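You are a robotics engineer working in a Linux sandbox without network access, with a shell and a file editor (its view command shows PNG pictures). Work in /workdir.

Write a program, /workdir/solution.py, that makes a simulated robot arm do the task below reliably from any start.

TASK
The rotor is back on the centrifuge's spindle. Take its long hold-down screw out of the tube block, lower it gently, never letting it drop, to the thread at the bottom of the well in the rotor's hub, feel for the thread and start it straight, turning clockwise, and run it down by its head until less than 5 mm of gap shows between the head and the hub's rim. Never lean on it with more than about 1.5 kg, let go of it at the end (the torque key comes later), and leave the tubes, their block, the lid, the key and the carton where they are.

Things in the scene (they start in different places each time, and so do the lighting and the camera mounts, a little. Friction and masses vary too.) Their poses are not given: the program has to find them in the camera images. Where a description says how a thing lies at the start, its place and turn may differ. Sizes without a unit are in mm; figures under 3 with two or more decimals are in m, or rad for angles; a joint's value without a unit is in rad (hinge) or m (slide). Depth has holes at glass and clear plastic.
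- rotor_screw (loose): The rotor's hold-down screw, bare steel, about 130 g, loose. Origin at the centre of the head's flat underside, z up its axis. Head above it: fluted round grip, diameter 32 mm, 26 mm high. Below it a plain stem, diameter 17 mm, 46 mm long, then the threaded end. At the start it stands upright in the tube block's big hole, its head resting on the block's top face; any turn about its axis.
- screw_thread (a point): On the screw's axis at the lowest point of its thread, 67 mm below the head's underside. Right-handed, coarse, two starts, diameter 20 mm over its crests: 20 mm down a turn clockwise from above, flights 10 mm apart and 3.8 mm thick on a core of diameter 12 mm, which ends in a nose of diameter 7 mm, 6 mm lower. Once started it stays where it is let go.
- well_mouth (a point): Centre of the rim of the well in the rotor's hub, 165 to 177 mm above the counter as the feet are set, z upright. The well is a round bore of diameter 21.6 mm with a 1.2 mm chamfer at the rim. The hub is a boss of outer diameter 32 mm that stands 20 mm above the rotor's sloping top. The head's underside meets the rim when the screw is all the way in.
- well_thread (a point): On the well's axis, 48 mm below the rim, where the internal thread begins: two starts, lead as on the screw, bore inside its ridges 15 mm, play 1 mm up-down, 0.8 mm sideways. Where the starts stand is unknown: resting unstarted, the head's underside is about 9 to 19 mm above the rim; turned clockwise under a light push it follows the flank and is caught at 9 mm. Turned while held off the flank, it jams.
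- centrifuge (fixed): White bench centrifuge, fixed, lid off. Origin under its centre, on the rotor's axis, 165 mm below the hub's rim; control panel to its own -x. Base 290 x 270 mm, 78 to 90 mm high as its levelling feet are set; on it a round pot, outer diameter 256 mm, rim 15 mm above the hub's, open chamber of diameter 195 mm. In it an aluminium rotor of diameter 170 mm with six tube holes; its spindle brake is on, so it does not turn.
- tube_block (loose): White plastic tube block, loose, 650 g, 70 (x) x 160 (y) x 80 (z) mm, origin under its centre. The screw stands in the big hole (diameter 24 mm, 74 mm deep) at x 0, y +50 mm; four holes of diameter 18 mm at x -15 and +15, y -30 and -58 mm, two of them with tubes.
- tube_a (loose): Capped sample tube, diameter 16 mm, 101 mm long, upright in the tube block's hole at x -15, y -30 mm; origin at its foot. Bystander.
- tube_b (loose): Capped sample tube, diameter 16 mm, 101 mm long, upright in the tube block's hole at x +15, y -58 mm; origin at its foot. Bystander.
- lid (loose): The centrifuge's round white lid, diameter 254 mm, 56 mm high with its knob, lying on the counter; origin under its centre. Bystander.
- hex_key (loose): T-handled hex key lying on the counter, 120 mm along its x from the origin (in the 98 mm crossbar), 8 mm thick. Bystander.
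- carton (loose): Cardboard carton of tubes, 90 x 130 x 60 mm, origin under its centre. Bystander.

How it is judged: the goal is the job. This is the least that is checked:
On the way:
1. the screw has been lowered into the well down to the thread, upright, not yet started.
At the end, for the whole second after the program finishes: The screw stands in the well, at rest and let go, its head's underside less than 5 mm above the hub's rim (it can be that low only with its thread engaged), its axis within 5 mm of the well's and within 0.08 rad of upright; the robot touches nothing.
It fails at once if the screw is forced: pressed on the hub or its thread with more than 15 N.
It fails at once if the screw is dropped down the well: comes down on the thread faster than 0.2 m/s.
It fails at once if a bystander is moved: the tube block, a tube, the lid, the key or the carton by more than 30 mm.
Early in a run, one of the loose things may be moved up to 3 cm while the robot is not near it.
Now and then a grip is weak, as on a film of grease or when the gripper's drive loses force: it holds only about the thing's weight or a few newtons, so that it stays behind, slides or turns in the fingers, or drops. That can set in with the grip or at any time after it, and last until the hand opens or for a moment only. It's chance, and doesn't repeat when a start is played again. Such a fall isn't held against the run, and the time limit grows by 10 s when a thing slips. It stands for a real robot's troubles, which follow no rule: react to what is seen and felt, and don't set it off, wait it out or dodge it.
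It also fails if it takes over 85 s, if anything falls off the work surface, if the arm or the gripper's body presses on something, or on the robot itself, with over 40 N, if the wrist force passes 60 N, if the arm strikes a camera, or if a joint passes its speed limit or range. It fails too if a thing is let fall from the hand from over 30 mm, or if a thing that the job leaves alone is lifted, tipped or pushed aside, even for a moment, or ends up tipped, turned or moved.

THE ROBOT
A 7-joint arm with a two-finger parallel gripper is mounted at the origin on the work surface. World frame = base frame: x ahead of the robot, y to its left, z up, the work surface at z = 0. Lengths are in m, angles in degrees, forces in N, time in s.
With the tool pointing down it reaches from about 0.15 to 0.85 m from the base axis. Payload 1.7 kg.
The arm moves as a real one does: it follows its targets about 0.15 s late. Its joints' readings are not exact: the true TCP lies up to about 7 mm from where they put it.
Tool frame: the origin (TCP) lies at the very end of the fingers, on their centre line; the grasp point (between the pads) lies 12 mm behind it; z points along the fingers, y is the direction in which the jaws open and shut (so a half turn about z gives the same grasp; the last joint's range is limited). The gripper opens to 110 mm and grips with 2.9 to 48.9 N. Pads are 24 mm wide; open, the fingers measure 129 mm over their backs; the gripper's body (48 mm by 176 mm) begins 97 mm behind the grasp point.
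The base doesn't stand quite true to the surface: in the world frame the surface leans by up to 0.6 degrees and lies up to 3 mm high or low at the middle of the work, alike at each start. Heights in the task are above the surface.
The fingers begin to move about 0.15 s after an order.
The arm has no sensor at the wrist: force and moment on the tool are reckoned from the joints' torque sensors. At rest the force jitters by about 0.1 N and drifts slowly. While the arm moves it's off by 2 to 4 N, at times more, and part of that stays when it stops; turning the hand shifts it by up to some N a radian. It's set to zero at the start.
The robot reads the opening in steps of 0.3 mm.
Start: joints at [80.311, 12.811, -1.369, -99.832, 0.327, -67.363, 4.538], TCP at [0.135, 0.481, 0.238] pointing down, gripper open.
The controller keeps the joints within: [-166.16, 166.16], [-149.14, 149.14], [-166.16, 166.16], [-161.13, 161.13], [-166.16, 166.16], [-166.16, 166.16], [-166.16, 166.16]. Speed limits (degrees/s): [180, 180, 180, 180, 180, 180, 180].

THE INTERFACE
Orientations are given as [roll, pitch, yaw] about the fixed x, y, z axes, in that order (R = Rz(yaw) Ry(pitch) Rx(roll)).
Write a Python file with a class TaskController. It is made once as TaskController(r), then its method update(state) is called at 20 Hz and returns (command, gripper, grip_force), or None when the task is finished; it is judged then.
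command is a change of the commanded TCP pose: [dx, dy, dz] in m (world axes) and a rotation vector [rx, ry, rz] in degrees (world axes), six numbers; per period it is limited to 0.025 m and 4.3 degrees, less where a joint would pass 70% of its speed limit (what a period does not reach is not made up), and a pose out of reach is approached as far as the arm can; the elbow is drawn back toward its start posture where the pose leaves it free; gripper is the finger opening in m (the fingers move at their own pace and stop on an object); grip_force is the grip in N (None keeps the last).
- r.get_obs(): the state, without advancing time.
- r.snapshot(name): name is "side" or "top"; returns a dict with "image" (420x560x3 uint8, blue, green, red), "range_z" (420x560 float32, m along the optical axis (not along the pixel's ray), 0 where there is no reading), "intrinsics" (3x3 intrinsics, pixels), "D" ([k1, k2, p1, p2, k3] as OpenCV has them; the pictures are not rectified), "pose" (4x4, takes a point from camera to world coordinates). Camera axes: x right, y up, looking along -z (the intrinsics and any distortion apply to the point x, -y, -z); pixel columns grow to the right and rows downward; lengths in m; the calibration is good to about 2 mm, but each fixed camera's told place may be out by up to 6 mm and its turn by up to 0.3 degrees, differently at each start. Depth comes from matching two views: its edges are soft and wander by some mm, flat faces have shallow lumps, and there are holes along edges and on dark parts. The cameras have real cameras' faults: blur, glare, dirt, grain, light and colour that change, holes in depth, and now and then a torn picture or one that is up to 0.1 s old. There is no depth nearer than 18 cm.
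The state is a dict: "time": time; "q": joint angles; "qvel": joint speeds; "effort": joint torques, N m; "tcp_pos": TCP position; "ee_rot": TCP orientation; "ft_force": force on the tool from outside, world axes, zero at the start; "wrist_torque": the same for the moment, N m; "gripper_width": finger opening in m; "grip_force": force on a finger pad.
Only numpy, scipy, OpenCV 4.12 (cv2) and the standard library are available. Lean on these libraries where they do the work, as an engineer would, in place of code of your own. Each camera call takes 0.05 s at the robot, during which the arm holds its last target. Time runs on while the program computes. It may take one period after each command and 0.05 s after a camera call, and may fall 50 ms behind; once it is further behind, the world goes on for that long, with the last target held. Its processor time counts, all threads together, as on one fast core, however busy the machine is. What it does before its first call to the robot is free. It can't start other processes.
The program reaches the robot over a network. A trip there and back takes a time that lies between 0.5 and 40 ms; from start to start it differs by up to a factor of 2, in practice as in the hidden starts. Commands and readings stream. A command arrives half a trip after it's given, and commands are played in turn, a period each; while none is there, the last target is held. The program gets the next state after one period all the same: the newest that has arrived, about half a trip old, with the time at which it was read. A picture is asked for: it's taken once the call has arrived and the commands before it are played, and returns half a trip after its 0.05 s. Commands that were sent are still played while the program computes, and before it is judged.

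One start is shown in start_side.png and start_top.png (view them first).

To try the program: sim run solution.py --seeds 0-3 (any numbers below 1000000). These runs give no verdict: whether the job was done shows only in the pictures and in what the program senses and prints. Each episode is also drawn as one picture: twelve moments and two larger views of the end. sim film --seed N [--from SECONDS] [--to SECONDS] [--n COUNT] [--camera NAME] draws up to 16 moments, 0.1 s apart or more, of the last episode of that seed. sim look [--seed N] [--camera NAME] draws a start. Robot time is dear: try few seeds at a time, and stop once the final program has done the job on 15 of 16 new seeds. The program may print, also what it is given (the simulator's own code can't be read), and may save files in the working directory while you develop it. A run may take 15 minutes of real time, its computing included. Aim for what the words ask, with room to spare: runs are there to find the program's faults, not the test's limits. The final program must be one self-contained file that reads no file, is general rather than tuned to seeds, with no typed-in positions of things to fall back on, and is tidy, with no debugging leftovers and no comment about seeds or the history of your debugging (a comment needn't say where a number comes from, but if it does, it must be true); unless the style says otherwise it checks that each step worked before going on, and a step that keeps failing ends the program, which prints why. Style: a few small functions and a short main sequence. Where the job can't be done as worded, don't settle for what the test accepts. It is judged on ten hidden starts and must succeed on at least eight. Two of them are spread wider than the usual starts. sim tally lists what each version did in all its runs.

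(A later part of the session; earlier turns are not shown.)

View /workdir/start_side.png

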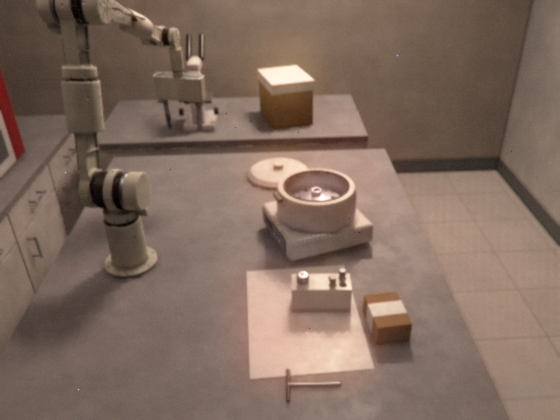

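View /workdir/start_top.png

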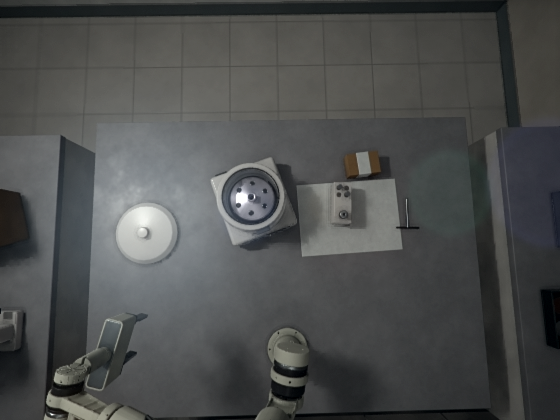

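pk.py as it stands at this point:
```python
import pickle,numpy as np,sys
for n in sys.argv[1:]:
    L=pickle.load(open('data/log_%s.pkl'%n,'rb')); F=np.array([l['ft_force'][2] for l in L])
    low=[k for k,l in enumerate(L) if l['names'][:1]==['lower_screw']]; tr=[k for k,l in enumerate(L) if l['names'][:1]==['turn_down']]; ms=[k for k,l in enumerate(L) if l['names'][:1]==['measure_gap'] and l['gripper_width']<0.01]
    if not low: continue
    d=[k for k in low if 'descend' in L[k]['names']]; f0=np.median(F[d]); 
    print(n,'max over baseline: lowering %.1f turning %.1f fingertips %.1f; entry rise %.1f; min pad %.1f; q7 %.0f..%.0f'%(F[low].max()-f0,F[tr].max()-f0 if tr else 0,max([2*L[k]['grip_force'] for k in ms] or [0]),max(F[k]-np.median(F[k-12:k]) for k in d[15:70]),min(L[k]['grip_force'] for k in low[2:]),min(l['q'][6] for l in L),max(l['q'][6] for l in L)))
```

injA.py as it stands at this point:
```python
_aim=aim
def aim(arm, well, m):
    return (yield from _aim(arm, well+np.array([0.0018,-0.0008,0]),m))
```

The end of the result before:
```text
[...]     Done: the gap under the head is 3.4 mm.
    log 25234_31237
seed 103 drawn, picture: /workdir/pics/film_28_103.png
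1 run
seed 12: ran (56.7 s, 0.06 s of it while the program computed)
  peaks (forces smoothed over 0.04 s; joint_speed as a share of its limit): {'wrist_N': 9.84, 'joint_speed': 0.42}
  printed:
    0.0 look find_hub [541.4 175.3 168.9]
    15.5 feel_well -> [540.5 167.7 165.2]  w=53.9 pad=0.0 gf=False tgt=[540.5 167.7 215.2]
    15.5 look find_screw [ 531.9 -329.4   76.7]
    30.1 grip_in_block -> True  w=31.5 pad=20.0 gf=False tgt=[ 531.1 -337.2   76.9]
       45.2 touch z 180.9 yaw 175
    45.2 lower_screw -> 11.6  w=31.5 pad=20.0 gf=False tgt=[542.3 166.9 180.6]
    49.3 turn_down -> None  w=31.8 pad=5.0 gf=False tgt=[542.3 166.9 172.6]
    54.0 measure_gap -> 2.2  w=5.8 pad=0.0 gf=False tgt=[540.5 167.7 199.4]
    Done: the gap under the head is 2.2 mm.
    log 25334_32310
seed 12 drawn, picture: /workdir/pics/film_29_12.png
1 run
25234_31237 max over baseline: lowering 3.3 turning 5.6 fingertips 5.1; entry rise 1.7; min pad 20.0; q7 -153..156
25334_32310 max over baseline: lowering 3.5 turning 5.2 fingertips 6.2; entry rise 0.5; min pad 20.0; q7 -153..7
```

```bash
cd /workdir; sed -i 's/0.0018,-0.0008/-0.0015,0.0005/' injA.py; cat solution.py hook.py injA.py > devA.py; sim run devA.py --seeds 103 | tee out2.txt; n=$(grep -o 'log [0-9_]*' out2.txt | cut -c5-); python3 pk.py $n; python3 plot.py $n 33 100
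```

View /workdir/pics/plot.png

```text
seed 103: ran (72.74 s)
  peaks (forces smoothed over 0.04 s; joint_speed as a share of its limit): {'wrist_N': 10.7, 'joint_speed': 0.42}
  printed:
    0.0 look find_hub [546.5  95.6 162. ]
    18.6 feel_well -> [544.8  81.  164.4]  w=53.9 pad=0.0 gf=False tgt=[544.8  81.  214.4]
    18.6 look find_screw [ 459.  -389.9   67.9]
    30.1 grip_in_block -> True  w=31.5 pad=20.0 gf=False tgt=[ 456.9 -404.3   76.6]
       37.3 touch z 235.1 yaw 166
       39.5 touch z 235.3 yaw 166
       41.6 touch z 234.9 yaw 166
       43.9 touch z 234.7 yaw 166
       46.0 touch z 235.6 yaw 166
       55.0 touch z 187.3 yaw 166
       58.2 touch z 187.0 yaw 126
    58.2 lower_screw -> 18.6  w=31.5 pad=20.0 gf=False tgt=[545.1  80.3 186.7]
    64.7 turn_down -> None  w=31.8 pad=5.0 gf=False tgt=[545.1  80.3 171.6]
    70.0 measure_gap -> 3.5  w=5.8 pad=0.0 gf=False tgt=[544.8  81.  199.9]
    Done: the gap under the head is 3.5 mm.
    log 25470_1355
seed 103 drawn, picture: /workdir/pics/film_30_103.png
1 run
25470_1355 max over baseline: lowering 5.2 turning 5.5 fingertips 4.0; entry rise 4.1; min pad 19.9; q7 -153..156
```

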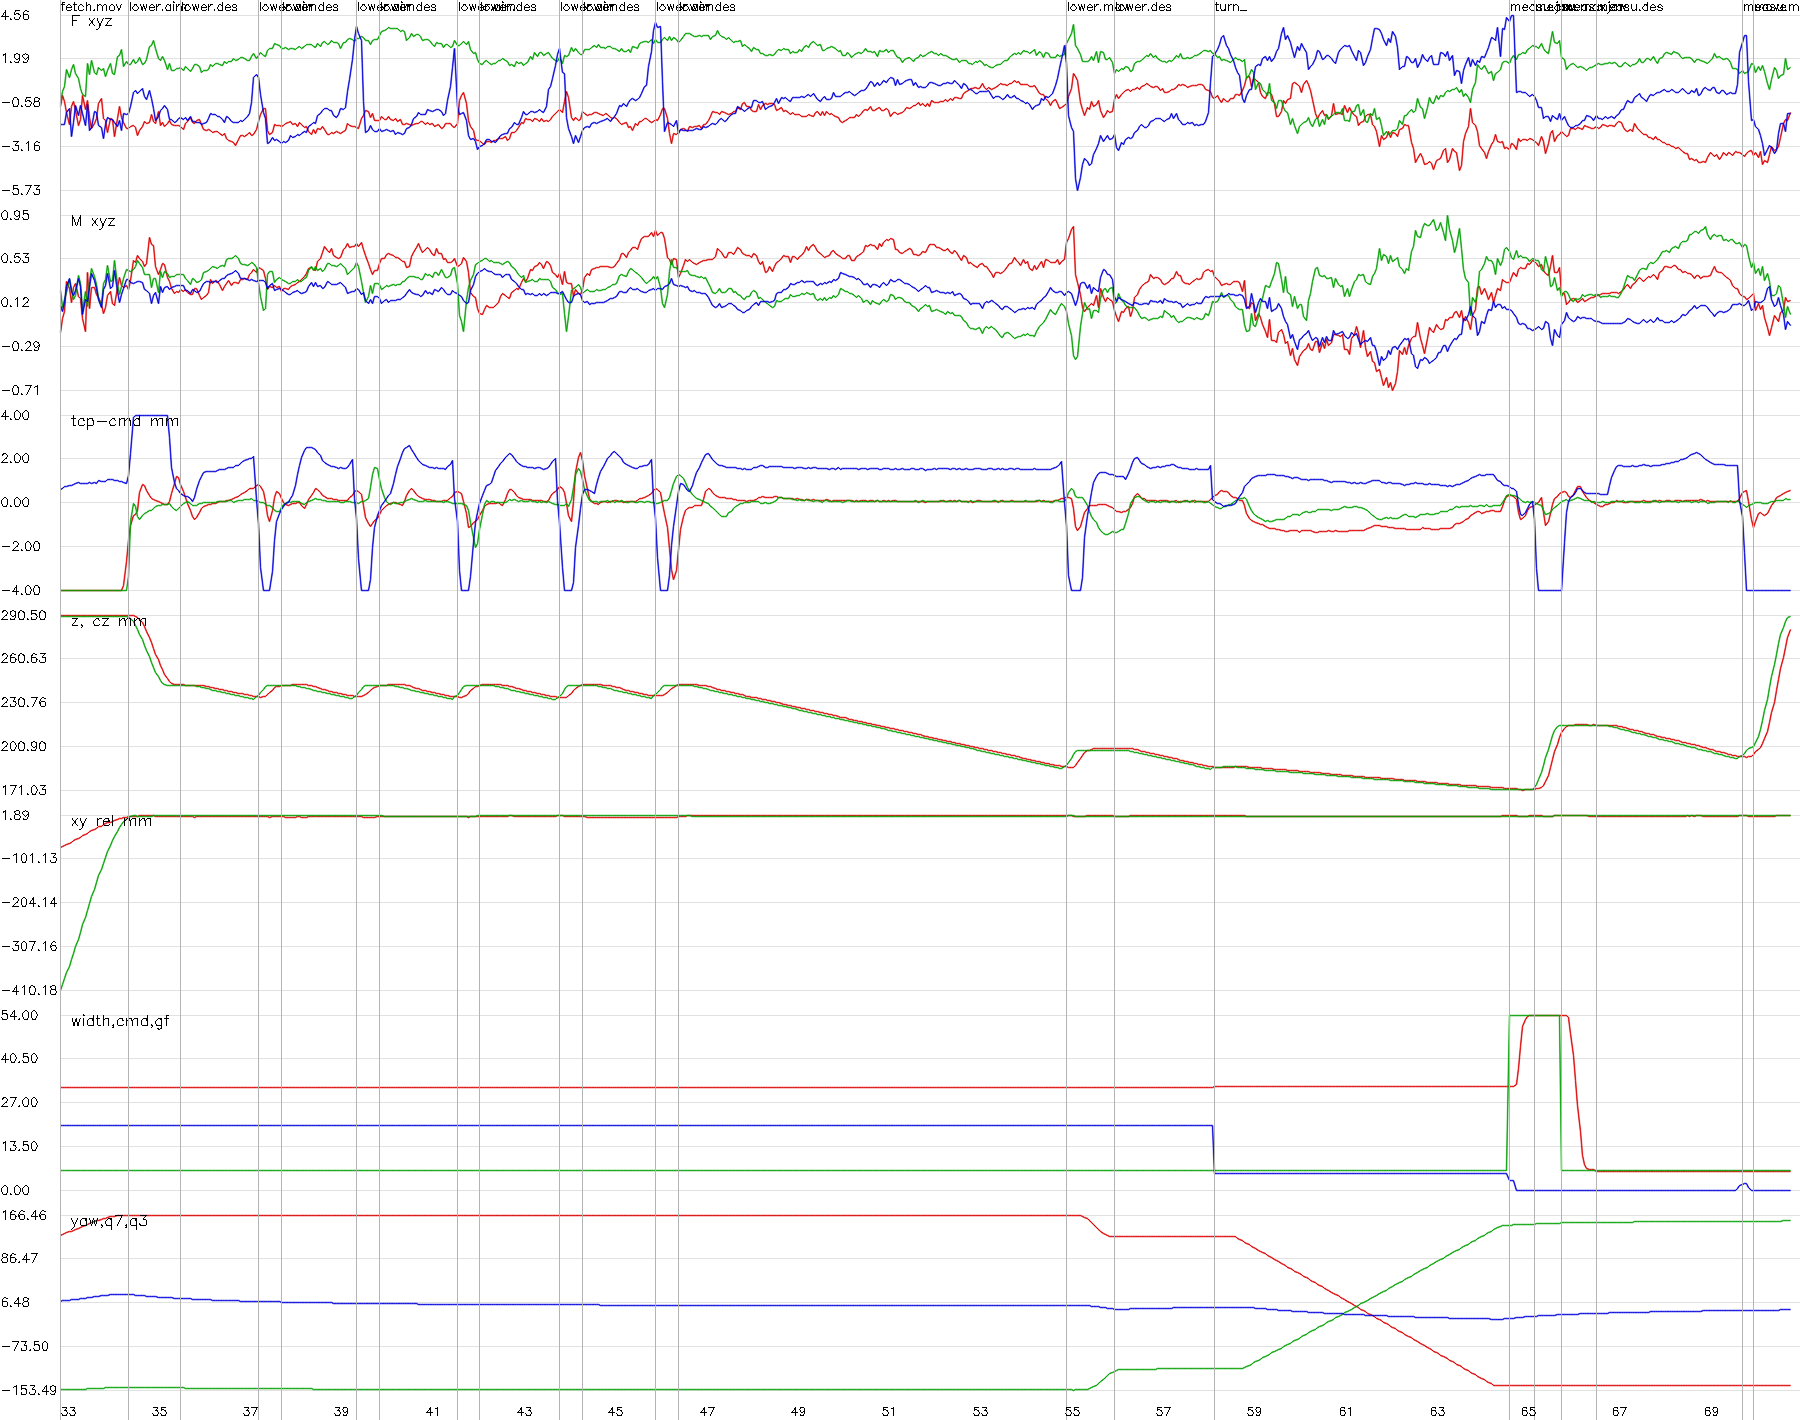

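```bash
cd /workdir; sed -n 15,37p solution.py; sed -n 128,325p solution.py; awk 'length>100' solution.py; md5sum solution.py; sim run solution.py --seeds 200-203
```

```text

DT = 0.05
UP = np.array([0.0, 0.0, 1.0])

HEAD_DIAMETER, HEAD_HEIGHT = 0.032, 0.026    # the hub is as wide as the head
THREAD_TIP = 0.067                           # below the head's underside
LEAD = 0.020 / 360                           # descent per degree
BLOCK_HEIGHT = 0.080
POT_ABOVE_HUB = 0.015
LOW_REST, HIGH_REST = 0.007, 0.021           # gap under the unstarted head, with a margin
EDGE_GAP = 0.015                             # above it the tip may sit on the edge of a start
RIM_GAP = 0.045                              # above it the tip is caught at the well's mouth
GOAL_GAP, GOOD_GAP = 0.0027, 0.004

TIP_CLEARANCE = 0.004                        # fingertips above the head's underside
CARRY = 0.125                                # fingertips above the hub's rim
FEELER, AROUND_HEAD, AROUND_HUB = 0.006, 0.054, 0.082    # openings
LIGHT_GRIP, TURN_GRIP, FIRM_GRIP = 3.0, 5.0, 20.0        # TURN_GRIP limits the torque
TOUCH, FIRM_TOUCH, BLOCKED = 2.0, 4.5, 7.0   # rises of force that stop a descent
PUSH = 4.0                                   # keeps the screw on the thread's flank
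WOUND_UP, STROKE = 158, 312                  # yaw from the arm's bearing; turn left from there




def look(robot, find, *args):
    """Try a finder on fresh pictures; None if it keeps finding nothing."""
    for _ in range(3):
        found = find(View(robot), *args)
        if found is not None:
            return found
    return None


# ---------------------------------------------------------------- moving and feeling

class Arm:
    """The commanded pose (tool down), the grip, and the latest readings."""

    def __init__(self, state):
        self.target = np.array(state["tcp_pos"])
        self.yaw = state["ee_rot"][2]
        self.opening, self.grip = state["gripper_width"], LIGHT_GRIP
        self.unloaded = 0.0                  # upward force read in the last free descent
        self.grip_failed = False             # the firm grip has given way since it was taken
        self.read(state)

    def read(self, state):
        self.tcp, self.force = np.array(state["tcp_pos"]), np.array(state["ft_force"])
        self.width, self.pad_force = state["gripper_width"], state["grip_force"]
        self.grip_failed |= self.grip == FIRM_GRIP and not self.grips_firmly()

    def grips_firmly(self):
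        return self.pad_force > 0.9 * FIRM_GRIP

    def holds_head(self):
        return abs(self.width - HEAD_DIAMETER) < 0.005

    def step(self, shift=(0, 0, 0), turn=0):
        self.target = self.target + shift
        self.yaw += turn
        yield [*shift, 0, 0, turn], self.opening, self.grip

    def wait(self, seconds):
        for _ in range(round(seconds / DT)):
            yield from self.step()

    def move(self, goal, yaw=None, speed=0.35):
        """A smooth straight move."""
        shift, turn = goal - self.target, 0 if yaw is None else yaw - self.yaw
        length = np.linalg.norm(shift)
        seconds = max(1.5 * length / speed, np.sqrt(6 * length / 0.8), 1.5 * abs(turn) / 82, 0.2)
        u = np.linspace(0, 1, int(seconds / DT) + 2)
        for share in np.diff(3 * u**2 - 2 * u**3):
            yield from self.step(shift * share, turn * share)

    def move_z(self, z, speed=0.35):
        yield from self.move(np.r_[self.target[:2], z], speed=speed)

    def jaws(self, opening, grip=LIGHT_GRIP):
        """Open or shut the jaws and wait until they have stopped."""
        self.opening, self.grip = opening, grip
        yield from self.wait(0.25)
        for _ in range(15):
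            before = self.width
            yield from self.wait(0.1)
            if abs(self.width - before) < 0.001:
                break

    def descend(self, lowest, speed):
        """Go down until something is felt; the height of the touch, or None.

        Bare fingertips feel with their pads. With the screw in hand a touch is a sudden
        rise of the force: joint friction shifts its reading too, but fast only as the
        arm sets off."""
        yield from self.wait(0.3)
        bare, under_way = self.pad_force < 0.1, self.tcp[2] - 0.004
        start, rise = self.force[2], FIRM_TOUCH
        recent = deque([start] * 12, maxlen=12)
        while self.tcp[2] > lowest:
            yield from self.step(-UP * speed * DT)
            self.unloaded = np.median(recent)
            if self.tcp[2] > under_way:
                start = self.unloaded
            else:
                rise = TOUCH
            felt = self.pad_force > 0.3 if bare else self.force[2] - self.unloaded > rise
            if felt or self.force[2] - start > BLOCKED:
                touch = self.tcp[2]
                yield from self.step(UP * (touch - 0.0003 - self.target[2]))    # undo the lag
                return touch
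            recent.append(self.force[2])
        return None

    def pinch(self, grip):
        """Shut the jaws on the head or the hub, giving way until both pads bear on it."""
        across = np.array([-np.sin(np.radians(self.yaw)), np.cos(np.radians(self.yaw)), 0])
        yield from self.wait(0.25)
        free = self.force
        yield from self.jaws(FEELER)
        side = np.sign((self.force - free) @ across)
        off = (self.tcp - self.target) @ across + side * max(self.width - HEAD_DIAMETER, 0) / 2
        yield from self.move(self.target + off * across)
        yield from self.jaws(FEELER, grip)
        yield from self.step(across * ((self.tcp - self.target) @ across))

    def pinch_again(self, opening, turn, grip):
        yield from self.jaws(opening)
        yield from self.move(self.target, self.yaw + turn)
        yield from self.pinch(grip)

    def centre_on(self, opening, grip):
        """Pinch, turn a quarter anticlockwise and pinch again; True if the jaws hold."""
        yield from self.pinch(TURN_GRIP)
        yield from self.pinch_again(opening, 90, grip)
        return self.holds_head()


def wound_up(place):
    """The yaw at a place that leaves the last joint a full clockwise stroke."""
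    return np.degrees(np.arctan2(place[1], place[0])) + WOUND_UP


# ---------------------------------------------------------------- the steps of the job

def feel_well(arm, hub):
    """The well's mouth in the arm's own coordinates."""
    arm.opening = FEELER
    yield from arm.move(hub + 0.06 * UP, wound_up(hub) - 90)
    yield from arm.move(hub + 0.018 * UP)
    rim = yield from arm.descend(hub[2] - 0.018, 0.008)
    if rim is None:
        raise Failure("the hub was not felt where it was seen")
    yield from arm.move_z(rim + 0.004)
    yield from arm.jaws(AROUND_HUB)
    blocked = yield from arm.descend(rim - 0.007, 0.020)
    if blocked or not (yield from arm.centre_on(AROUND_HUB, TURN_GRIP)):
        raise Failure("the jaws did not close on the hub")
    if np.linalg.norm((arm.target - hub)[:2]) > 0.008:    # the first pinch may have been edge-on
        yield from arm.pinch_again(AROUND_HEAD, -90, TURN_GRIP)
    well = np.r_[arm.target[:2], rim]
    yield from arm.jaws(AROUND_HEAD)
    yield from arm.move(well + 0.05 * UP)
    return well


def grip_in_block(arm, screw):
    """Feel the block's top and grip the head just above it; True if the grip is sound."""
    arm.opening = AROUND_HEAD
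    yield from arm.move(np.r_[screw[:2], arm.target[2]], wound_up(screw) - 90)
    yield from arm.move(screw + (HEAD_HEIGHT + 0.008) * UP)
    if (yield from arm.descend(screw[2] + 0.012, 0.025)):
        return False
    block = yield from arm.descend(screw[2] - 0.010, 0.006)
    if block is None:
        return False
    yield from arm.move_z(block + TIP_CLEARANCE)
    if not (yield from arm.centre_on(AROUND_HEAD, FIRM_GRIP)):
        return False
    for _ in range(2):
        if not arm.grips_firmly():
            yield from arm.pinch_again(AROUND_HEAD, 0, FIRM_GRIP)
    arm.grip_failed = not arm.grips_firmly()
    return not arm.grip_failed


def fetch_screw(robot, arm, hub, well):
    """Bring the screw over the well, going back for it as long as it is seen in the block."""
    for _ in range(4):
        seen = look(robot, find_screw, hub)
        if seen is None:
            raise Failure("the screw is neither in the hand nor to be seen in the block")
        if not (yield from grip_in_block(arm, seen + well - hub)):
            yield from arm.jaws(AROUND_HEAD)
        yield from arm.move_z(well[2] + CARRY, speed=0.15)
        yield from arm.move(well + CARRY * UP, wound_up(well))
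        if arm.holds_head():
            return
    raise Failure("the screw will not stay in the hand")


def aim(arm, well, misses):
    """Hold the thread's tip just over the well, further along a spiral after each miss."""
    shift = 0.001 * np.sqrt(misses) * np.array([np.cos(2.4 * misses), np.sin(2.4 * misses)])
    room = HEAD_HEIGHT if arm.grip_failed else 0.007      # it may have slid down in the hand
    yield from arm.move_z(well[2] + TIP_CLEARANCE + THREAD_TIP + room, speed=0.08)
    yield from arm.move(np.r_[well[:2] + shift, arm.target[2]])


def lower_screw(arm, well):
    """Lower the screw onto the thread's flank; the gap under its head, None if the hand can't tell.

    On the edge of a start the thread would jam. So after a doubtful touch the screw is lifted
    clear, turned on a little and lowered again, until two touches lie on the same flank."""
    misses, last = 0, np.inf
    yield from aim(arm, well, misses)
    for _ in range(12):
        touch = yield from arm.descend(well[2] + 0.002, 0.007)
        if touch is None or not arm.holds_head():
            return None
        gap = touch - TIP_CLEARANCE - well[2]
        self.K, self.D, self.pose = (np.array(shots[0][k], float) for k in ("intrinsics", "D", "pose"))
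4236d9fcd1d006a536f68978fd191668  solution.py
seed 200: ran (54.03 s, 0.1 s of it while the program computed)
  peaks (forces smoothed over 0.04 s; joint_speed as a share of its limit): {'wrist_N': 11.27, 'joint_speed': 0.42}
  printed:
    Done: the gap under the head is 2.4 mm.
seed 201: ran (58.48 s, 0.06 s of it while the program computed)
  peaks (forces smoothed over 0.04 s; joint_speed as a share of its limit): {'wrist_N': 12.25, 'joint_speed': 0.42}
  printed:
    Done: the gap under the head is 1.6 mm.
seed 202: ran (57.57 s)
  peaks (forces smoothed over 0.04 s; joint_speed as a share of its limit): {'wrist_N': 10.04, 'joint_speed': 0.42}
  printed:
    Done: the gap under the head is 1.9 mm.
seed 203: ran (62.46 s, 0.09 s of it while the program computed)
  peaks (forces smoothed over 0.04 s; joint_speed as a share of its limit): {'wrist_N': 9.84, 'joint_speed': 0.42}
  printed:
    Done: the gap under the head is 3.3 mm.
seed 200 drawn, picture: /workdir/pics/film_34_200.png
seed 201 drawn, picture: /workdir/pics/film_34_201.png
seed 202 drawn, picture: /workdir/pics/film_34_202.png
seed 203 drawn, picture: /workdir/pics/film_34_203.png
4 run
```

```bash
cd /workdir; sim run solution.py --seeds 204-209 | grep -v drawn
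```

```text
seed 204: ran (63.03 s, 0.06 s of it while the program computed)
  peaks (forces smoothed over 0.04 s; joint_speed as a share of its limit): {'wrist_N': 10.95, 'joint_speed': 0.42}
  printed:
    Done: the gap under the head is 2.3 mm.
seed 205: ran (54.47 s)
  peaks (forces smoothed over 0.04 s; joint_speed as a share of its limit): {'wrist_N': 9.86, 'joint_speed': 0.42}
  printed:
    Done: the gap under the head is 2.1 mm.
seed 206: ran (57.38 s)
  peaks (forces smoothed over 0.04 s; joint_speed as a share of its limit): {'wrist_N': 9.02, 'joint_speed': 0.42}
  printed:
    Done: the gap under the head is 2.0 mm.
seed 207: ran (53.57 s, 0.05 s of it while the program computed)
  peaks (forces smoothed over 0.04 s; joint_speed as a share of its limit): {'wrist_N': 13.4, 'joint_speed': 0.42}
  printed:
    Done: the gap under the head is 2.2 mm.
seed 208: ran (59.13 s, 0.07 s of it while the program computed)
  peaks (forces smoothed over 0.04 s; joint_speed as a share of its limit): {'wrist_N': 9.32, 'joint_speed': 0.42}
  printed:
    Done: the gap under the head is 2.1 mm.
seed 209: ran (58.1 s, 0.07 s of it while the program computed)
  peaks (forces smoothed over 0.04 s; joint_speed as a share of its limit): {'wrist_N': 10.7, 'joint_speed': 0.42}
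  printed:
    Done: the gap under the head is 3.3 mm.
6 run
```

```bash
cd /workdir; sim run solution.py --seeds 210-215 | grep -v drawn; python3 - <<'E'
import cv2,glob,numpy as np
T=[];S=[]
for s in range(200,216):
    im=cv2.imread(glob.glob('pics/film_*_%d.png'%s)[0])
    a=im[675+130:675+330,600+220:600+440].copy(); b=cv2.resize(im[0:225,0:300],None,fx=2,fy=2)[130:330+70,220:440]; a=im[675+130:675+400,600+220:600+440].copy()
    t=np.hstack([b,a]); cv2.putText(t,str(s),(5,20),0,0.6,(0,255,255),2); T.append(t)
cv2.imwrite('pics/ends.png',np.vstack([np.hstack(T[i:i+4]) for i in range(0,16,4)]))
E
```

View /workdir/pics/ends.png

```text
seed 210: ran (59.43 s)
  peaks (forces smoothed over 0.04 s; joint_speed as a share of its limit): {'wrist_N': 9.01, 'joint_speed': 0.42}
  printed:
    Done: the gap under the head is 2.9 mm.
seed 211: ran (52.95 s, 0.06 s of it while the program computed)
  peaks (forces smoothed over 0.04 s; joint_speed as a share of its limit): {'wrist_N': 11.19, 'joint_speed': 0.42}
  printed:
    Done: the gap under the head is 1.8 mm.
seed 212: ran (59.72 s)
  peaks (forces smoothed over 0.04 s; joint_speed as a share of its limit): {'wrist_N': 10.17, 'joint_speed': 0.42}
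  printed:
    Done: the gap under the head is 3.3 mm.
seed 213: ran (89.3 s, 0.06 s of it while the program computed)
  peaks (forces smoothed over 0.04 s; joint_speed as a share of its limit): {'wrist_N': 10.94, 'joint_speed': 0.42}
  printed:
    Done: the gap under the head is 2.8 mm.
seed 214: ran (53.48 s, 0.06 s of it while the program computed)
  peaks (forces smoothed over 0.04 s; joint_speed as a share of its limit): {'wrist_N': 12.98, 'joint_speed': 0.42}
  printed:
    Done: the gap under the head is 2.1 mm.
seed 215: ran (59.81 s, 0.09 s of it while the program computed)
  peaks (forces smoothed over 0.04 s; joint_speed as a share of its limit): {'wrist_N': 11.94, 'joint_speed': 0.42}
  printed:
    Done: the gap under the head is 3.5 mm.
6 run
```

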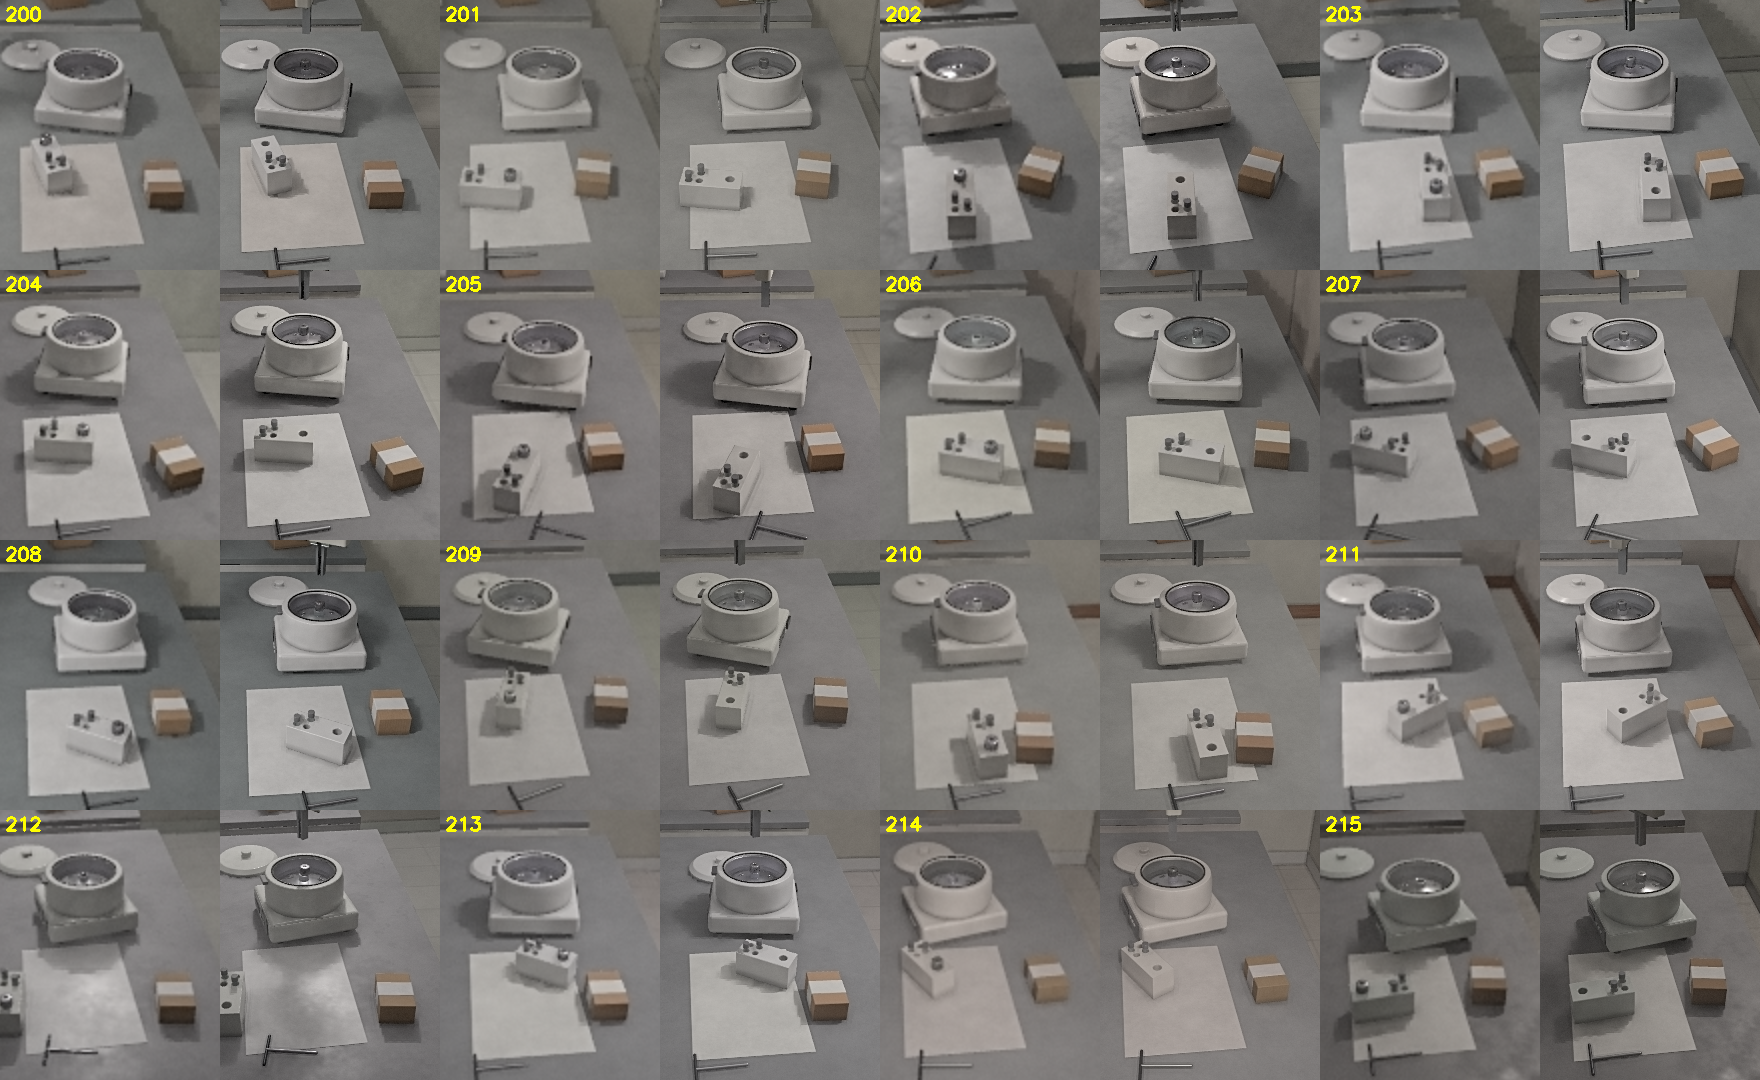

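```bash
cd /workdir; sim film --seed 213 --from 26 --to 86 --n 16; cp $(ls -t pics/part_*_213.png | head -1) pics/p213.png; sim tally
```

View /workdir/pics/p213.png

```text
picture: /workdir/pics/part_3_213.png
versions 1-5: 11 runs
version 6, dev.py: 4 runs, on seeds 5-8; peak wrist force 12 N, highest fall 0 mm, largest shift of a thing to be left alone 0 mm
version 7, devA.py: 1 runs, on seeds 9; peak wrist force 11 N, highest fall 0 mm, largest shift of a thing to be left alone 0 mm
version 8, devB.py: 1 runs, on seeds 10; peak wrist force 12 N, highest fall 0 mm, largest shift of a thing to be left alone 0 mm
version 9, devC.py: 1 runs, on seeds 11; peak wrist force 11 N, highest fall 0 mm, largest shift of a thing to be left alone 1 mm
version 10, solution.py: 4 runs, on seeds 100-103; peak wrist force 15 N, highest fall 2 mm, largest shift of a thing to be left alone 0 mm
version 11, dev.py: 2 runs, on seeds 102-103; peak wrist force 14 N, highest fall 2 mm, largest shift of a thing to be left alone 0 mm
version 12, devD.py: 1 runs, on seeds 103; peak wrist force 10 N, highest fall 0 mm, largest shift of a thing to be left alone 0 mm
version 13, dev.py: 2 runs, on seeds 102-103; peak wrist force 14 N, highest fall 1 mm, largest shift of a thing to be left alone 0 mm
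version 14, dev.py: 1 runs, on seeds 103; peak wrist force 11 N, highest fall 0 mm, largest shift of a thing to be left alone 0 mm
version 15, devA.py: 1 runs, on seeds 12; peak wrist force 10 N, highest fall 0 mm, largest shift of a thing to be left alone 0 mm
version 16, devA.py: 1 runs, on seeds 103; peak wrist force 11 N, highest fall 0 mm, largest shift of a thing to be left alone 0 mm
version 17, solution.py as it stands: 16 runs, on seeds 200-215; peak wrist force 13 N, highest fall 29 mm, largest shift of a thing to be left alone 2 mm
```

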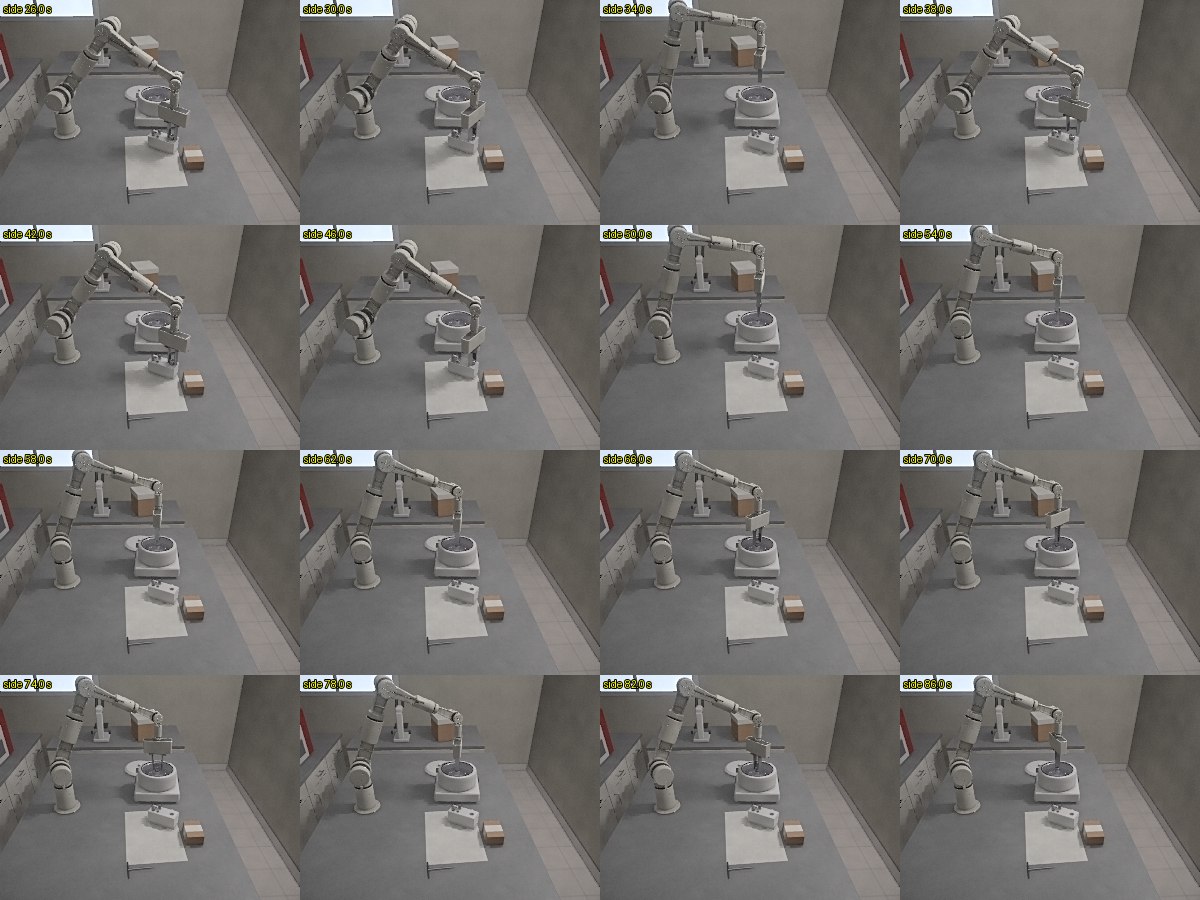

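```bash
cd /workdir; sim film --seed 213 --from 30.2 --to 31.7 --n 16; python3 -c "
import cv2,glob,os,numpy as np
im=cv2.imread(max(glob.glob('pics/part_*_213.png'),key=os.path.getmtime))
T=[np.vstack([cv2.resize(im[r*225:r*225+14,c*300:c*300+70],None,fx=4,fy=2),cv2.resize(im[r*225+95:r*225+165,c*300+135:c*300+205],None,fx=4,fy=4,interpolation=cv2.INTER_CUBIC)]) for r in range(4) for c in range(4)]
cv2.imwrite('pics/p213.png',np.vstack([np.hstack(T[i:i+4]) for i in range(0,16,4)]))"; mkdir -p dev; mv dev*.py inj*.py e1*.py fw.py per.py probe.py t1.py t2.py v1.py v2.py viz.py plot.py dump.py stats.py turns.py marg.py moved.py pk.py hook.py out*.txt data dev/; rm -rf __pycache__; md5sum solution.py; ls
```

View /workdir/pics/p213.png

```text
picture: /workdir/pics/part_4_213.png
4236d9fcd1d006a536f68978fd191668  solution.py
dev
pics
solution.py
start_side.png
start_top.png
```

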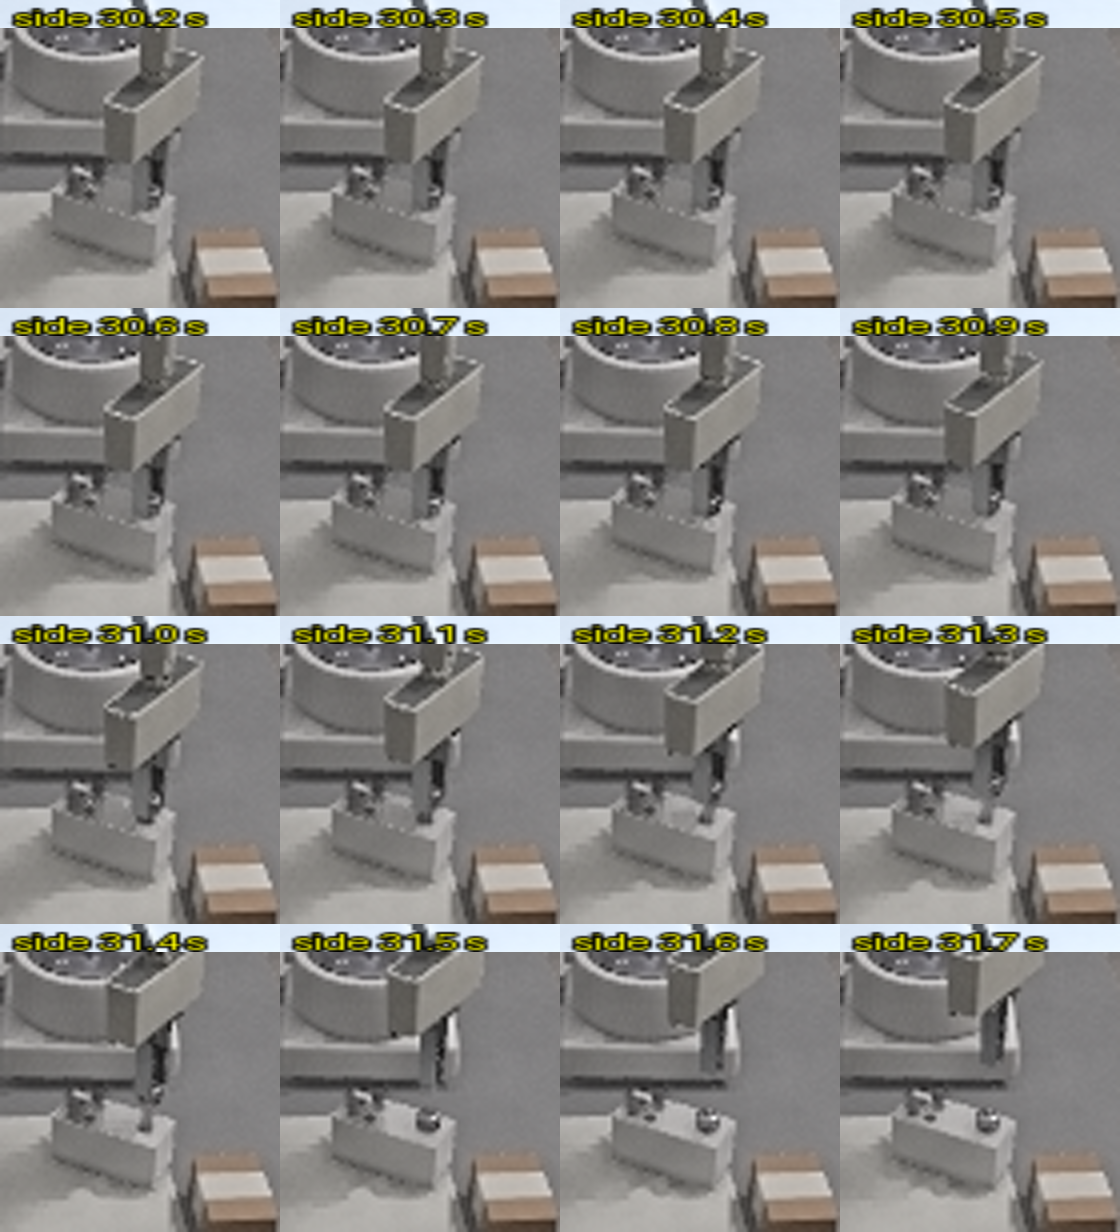

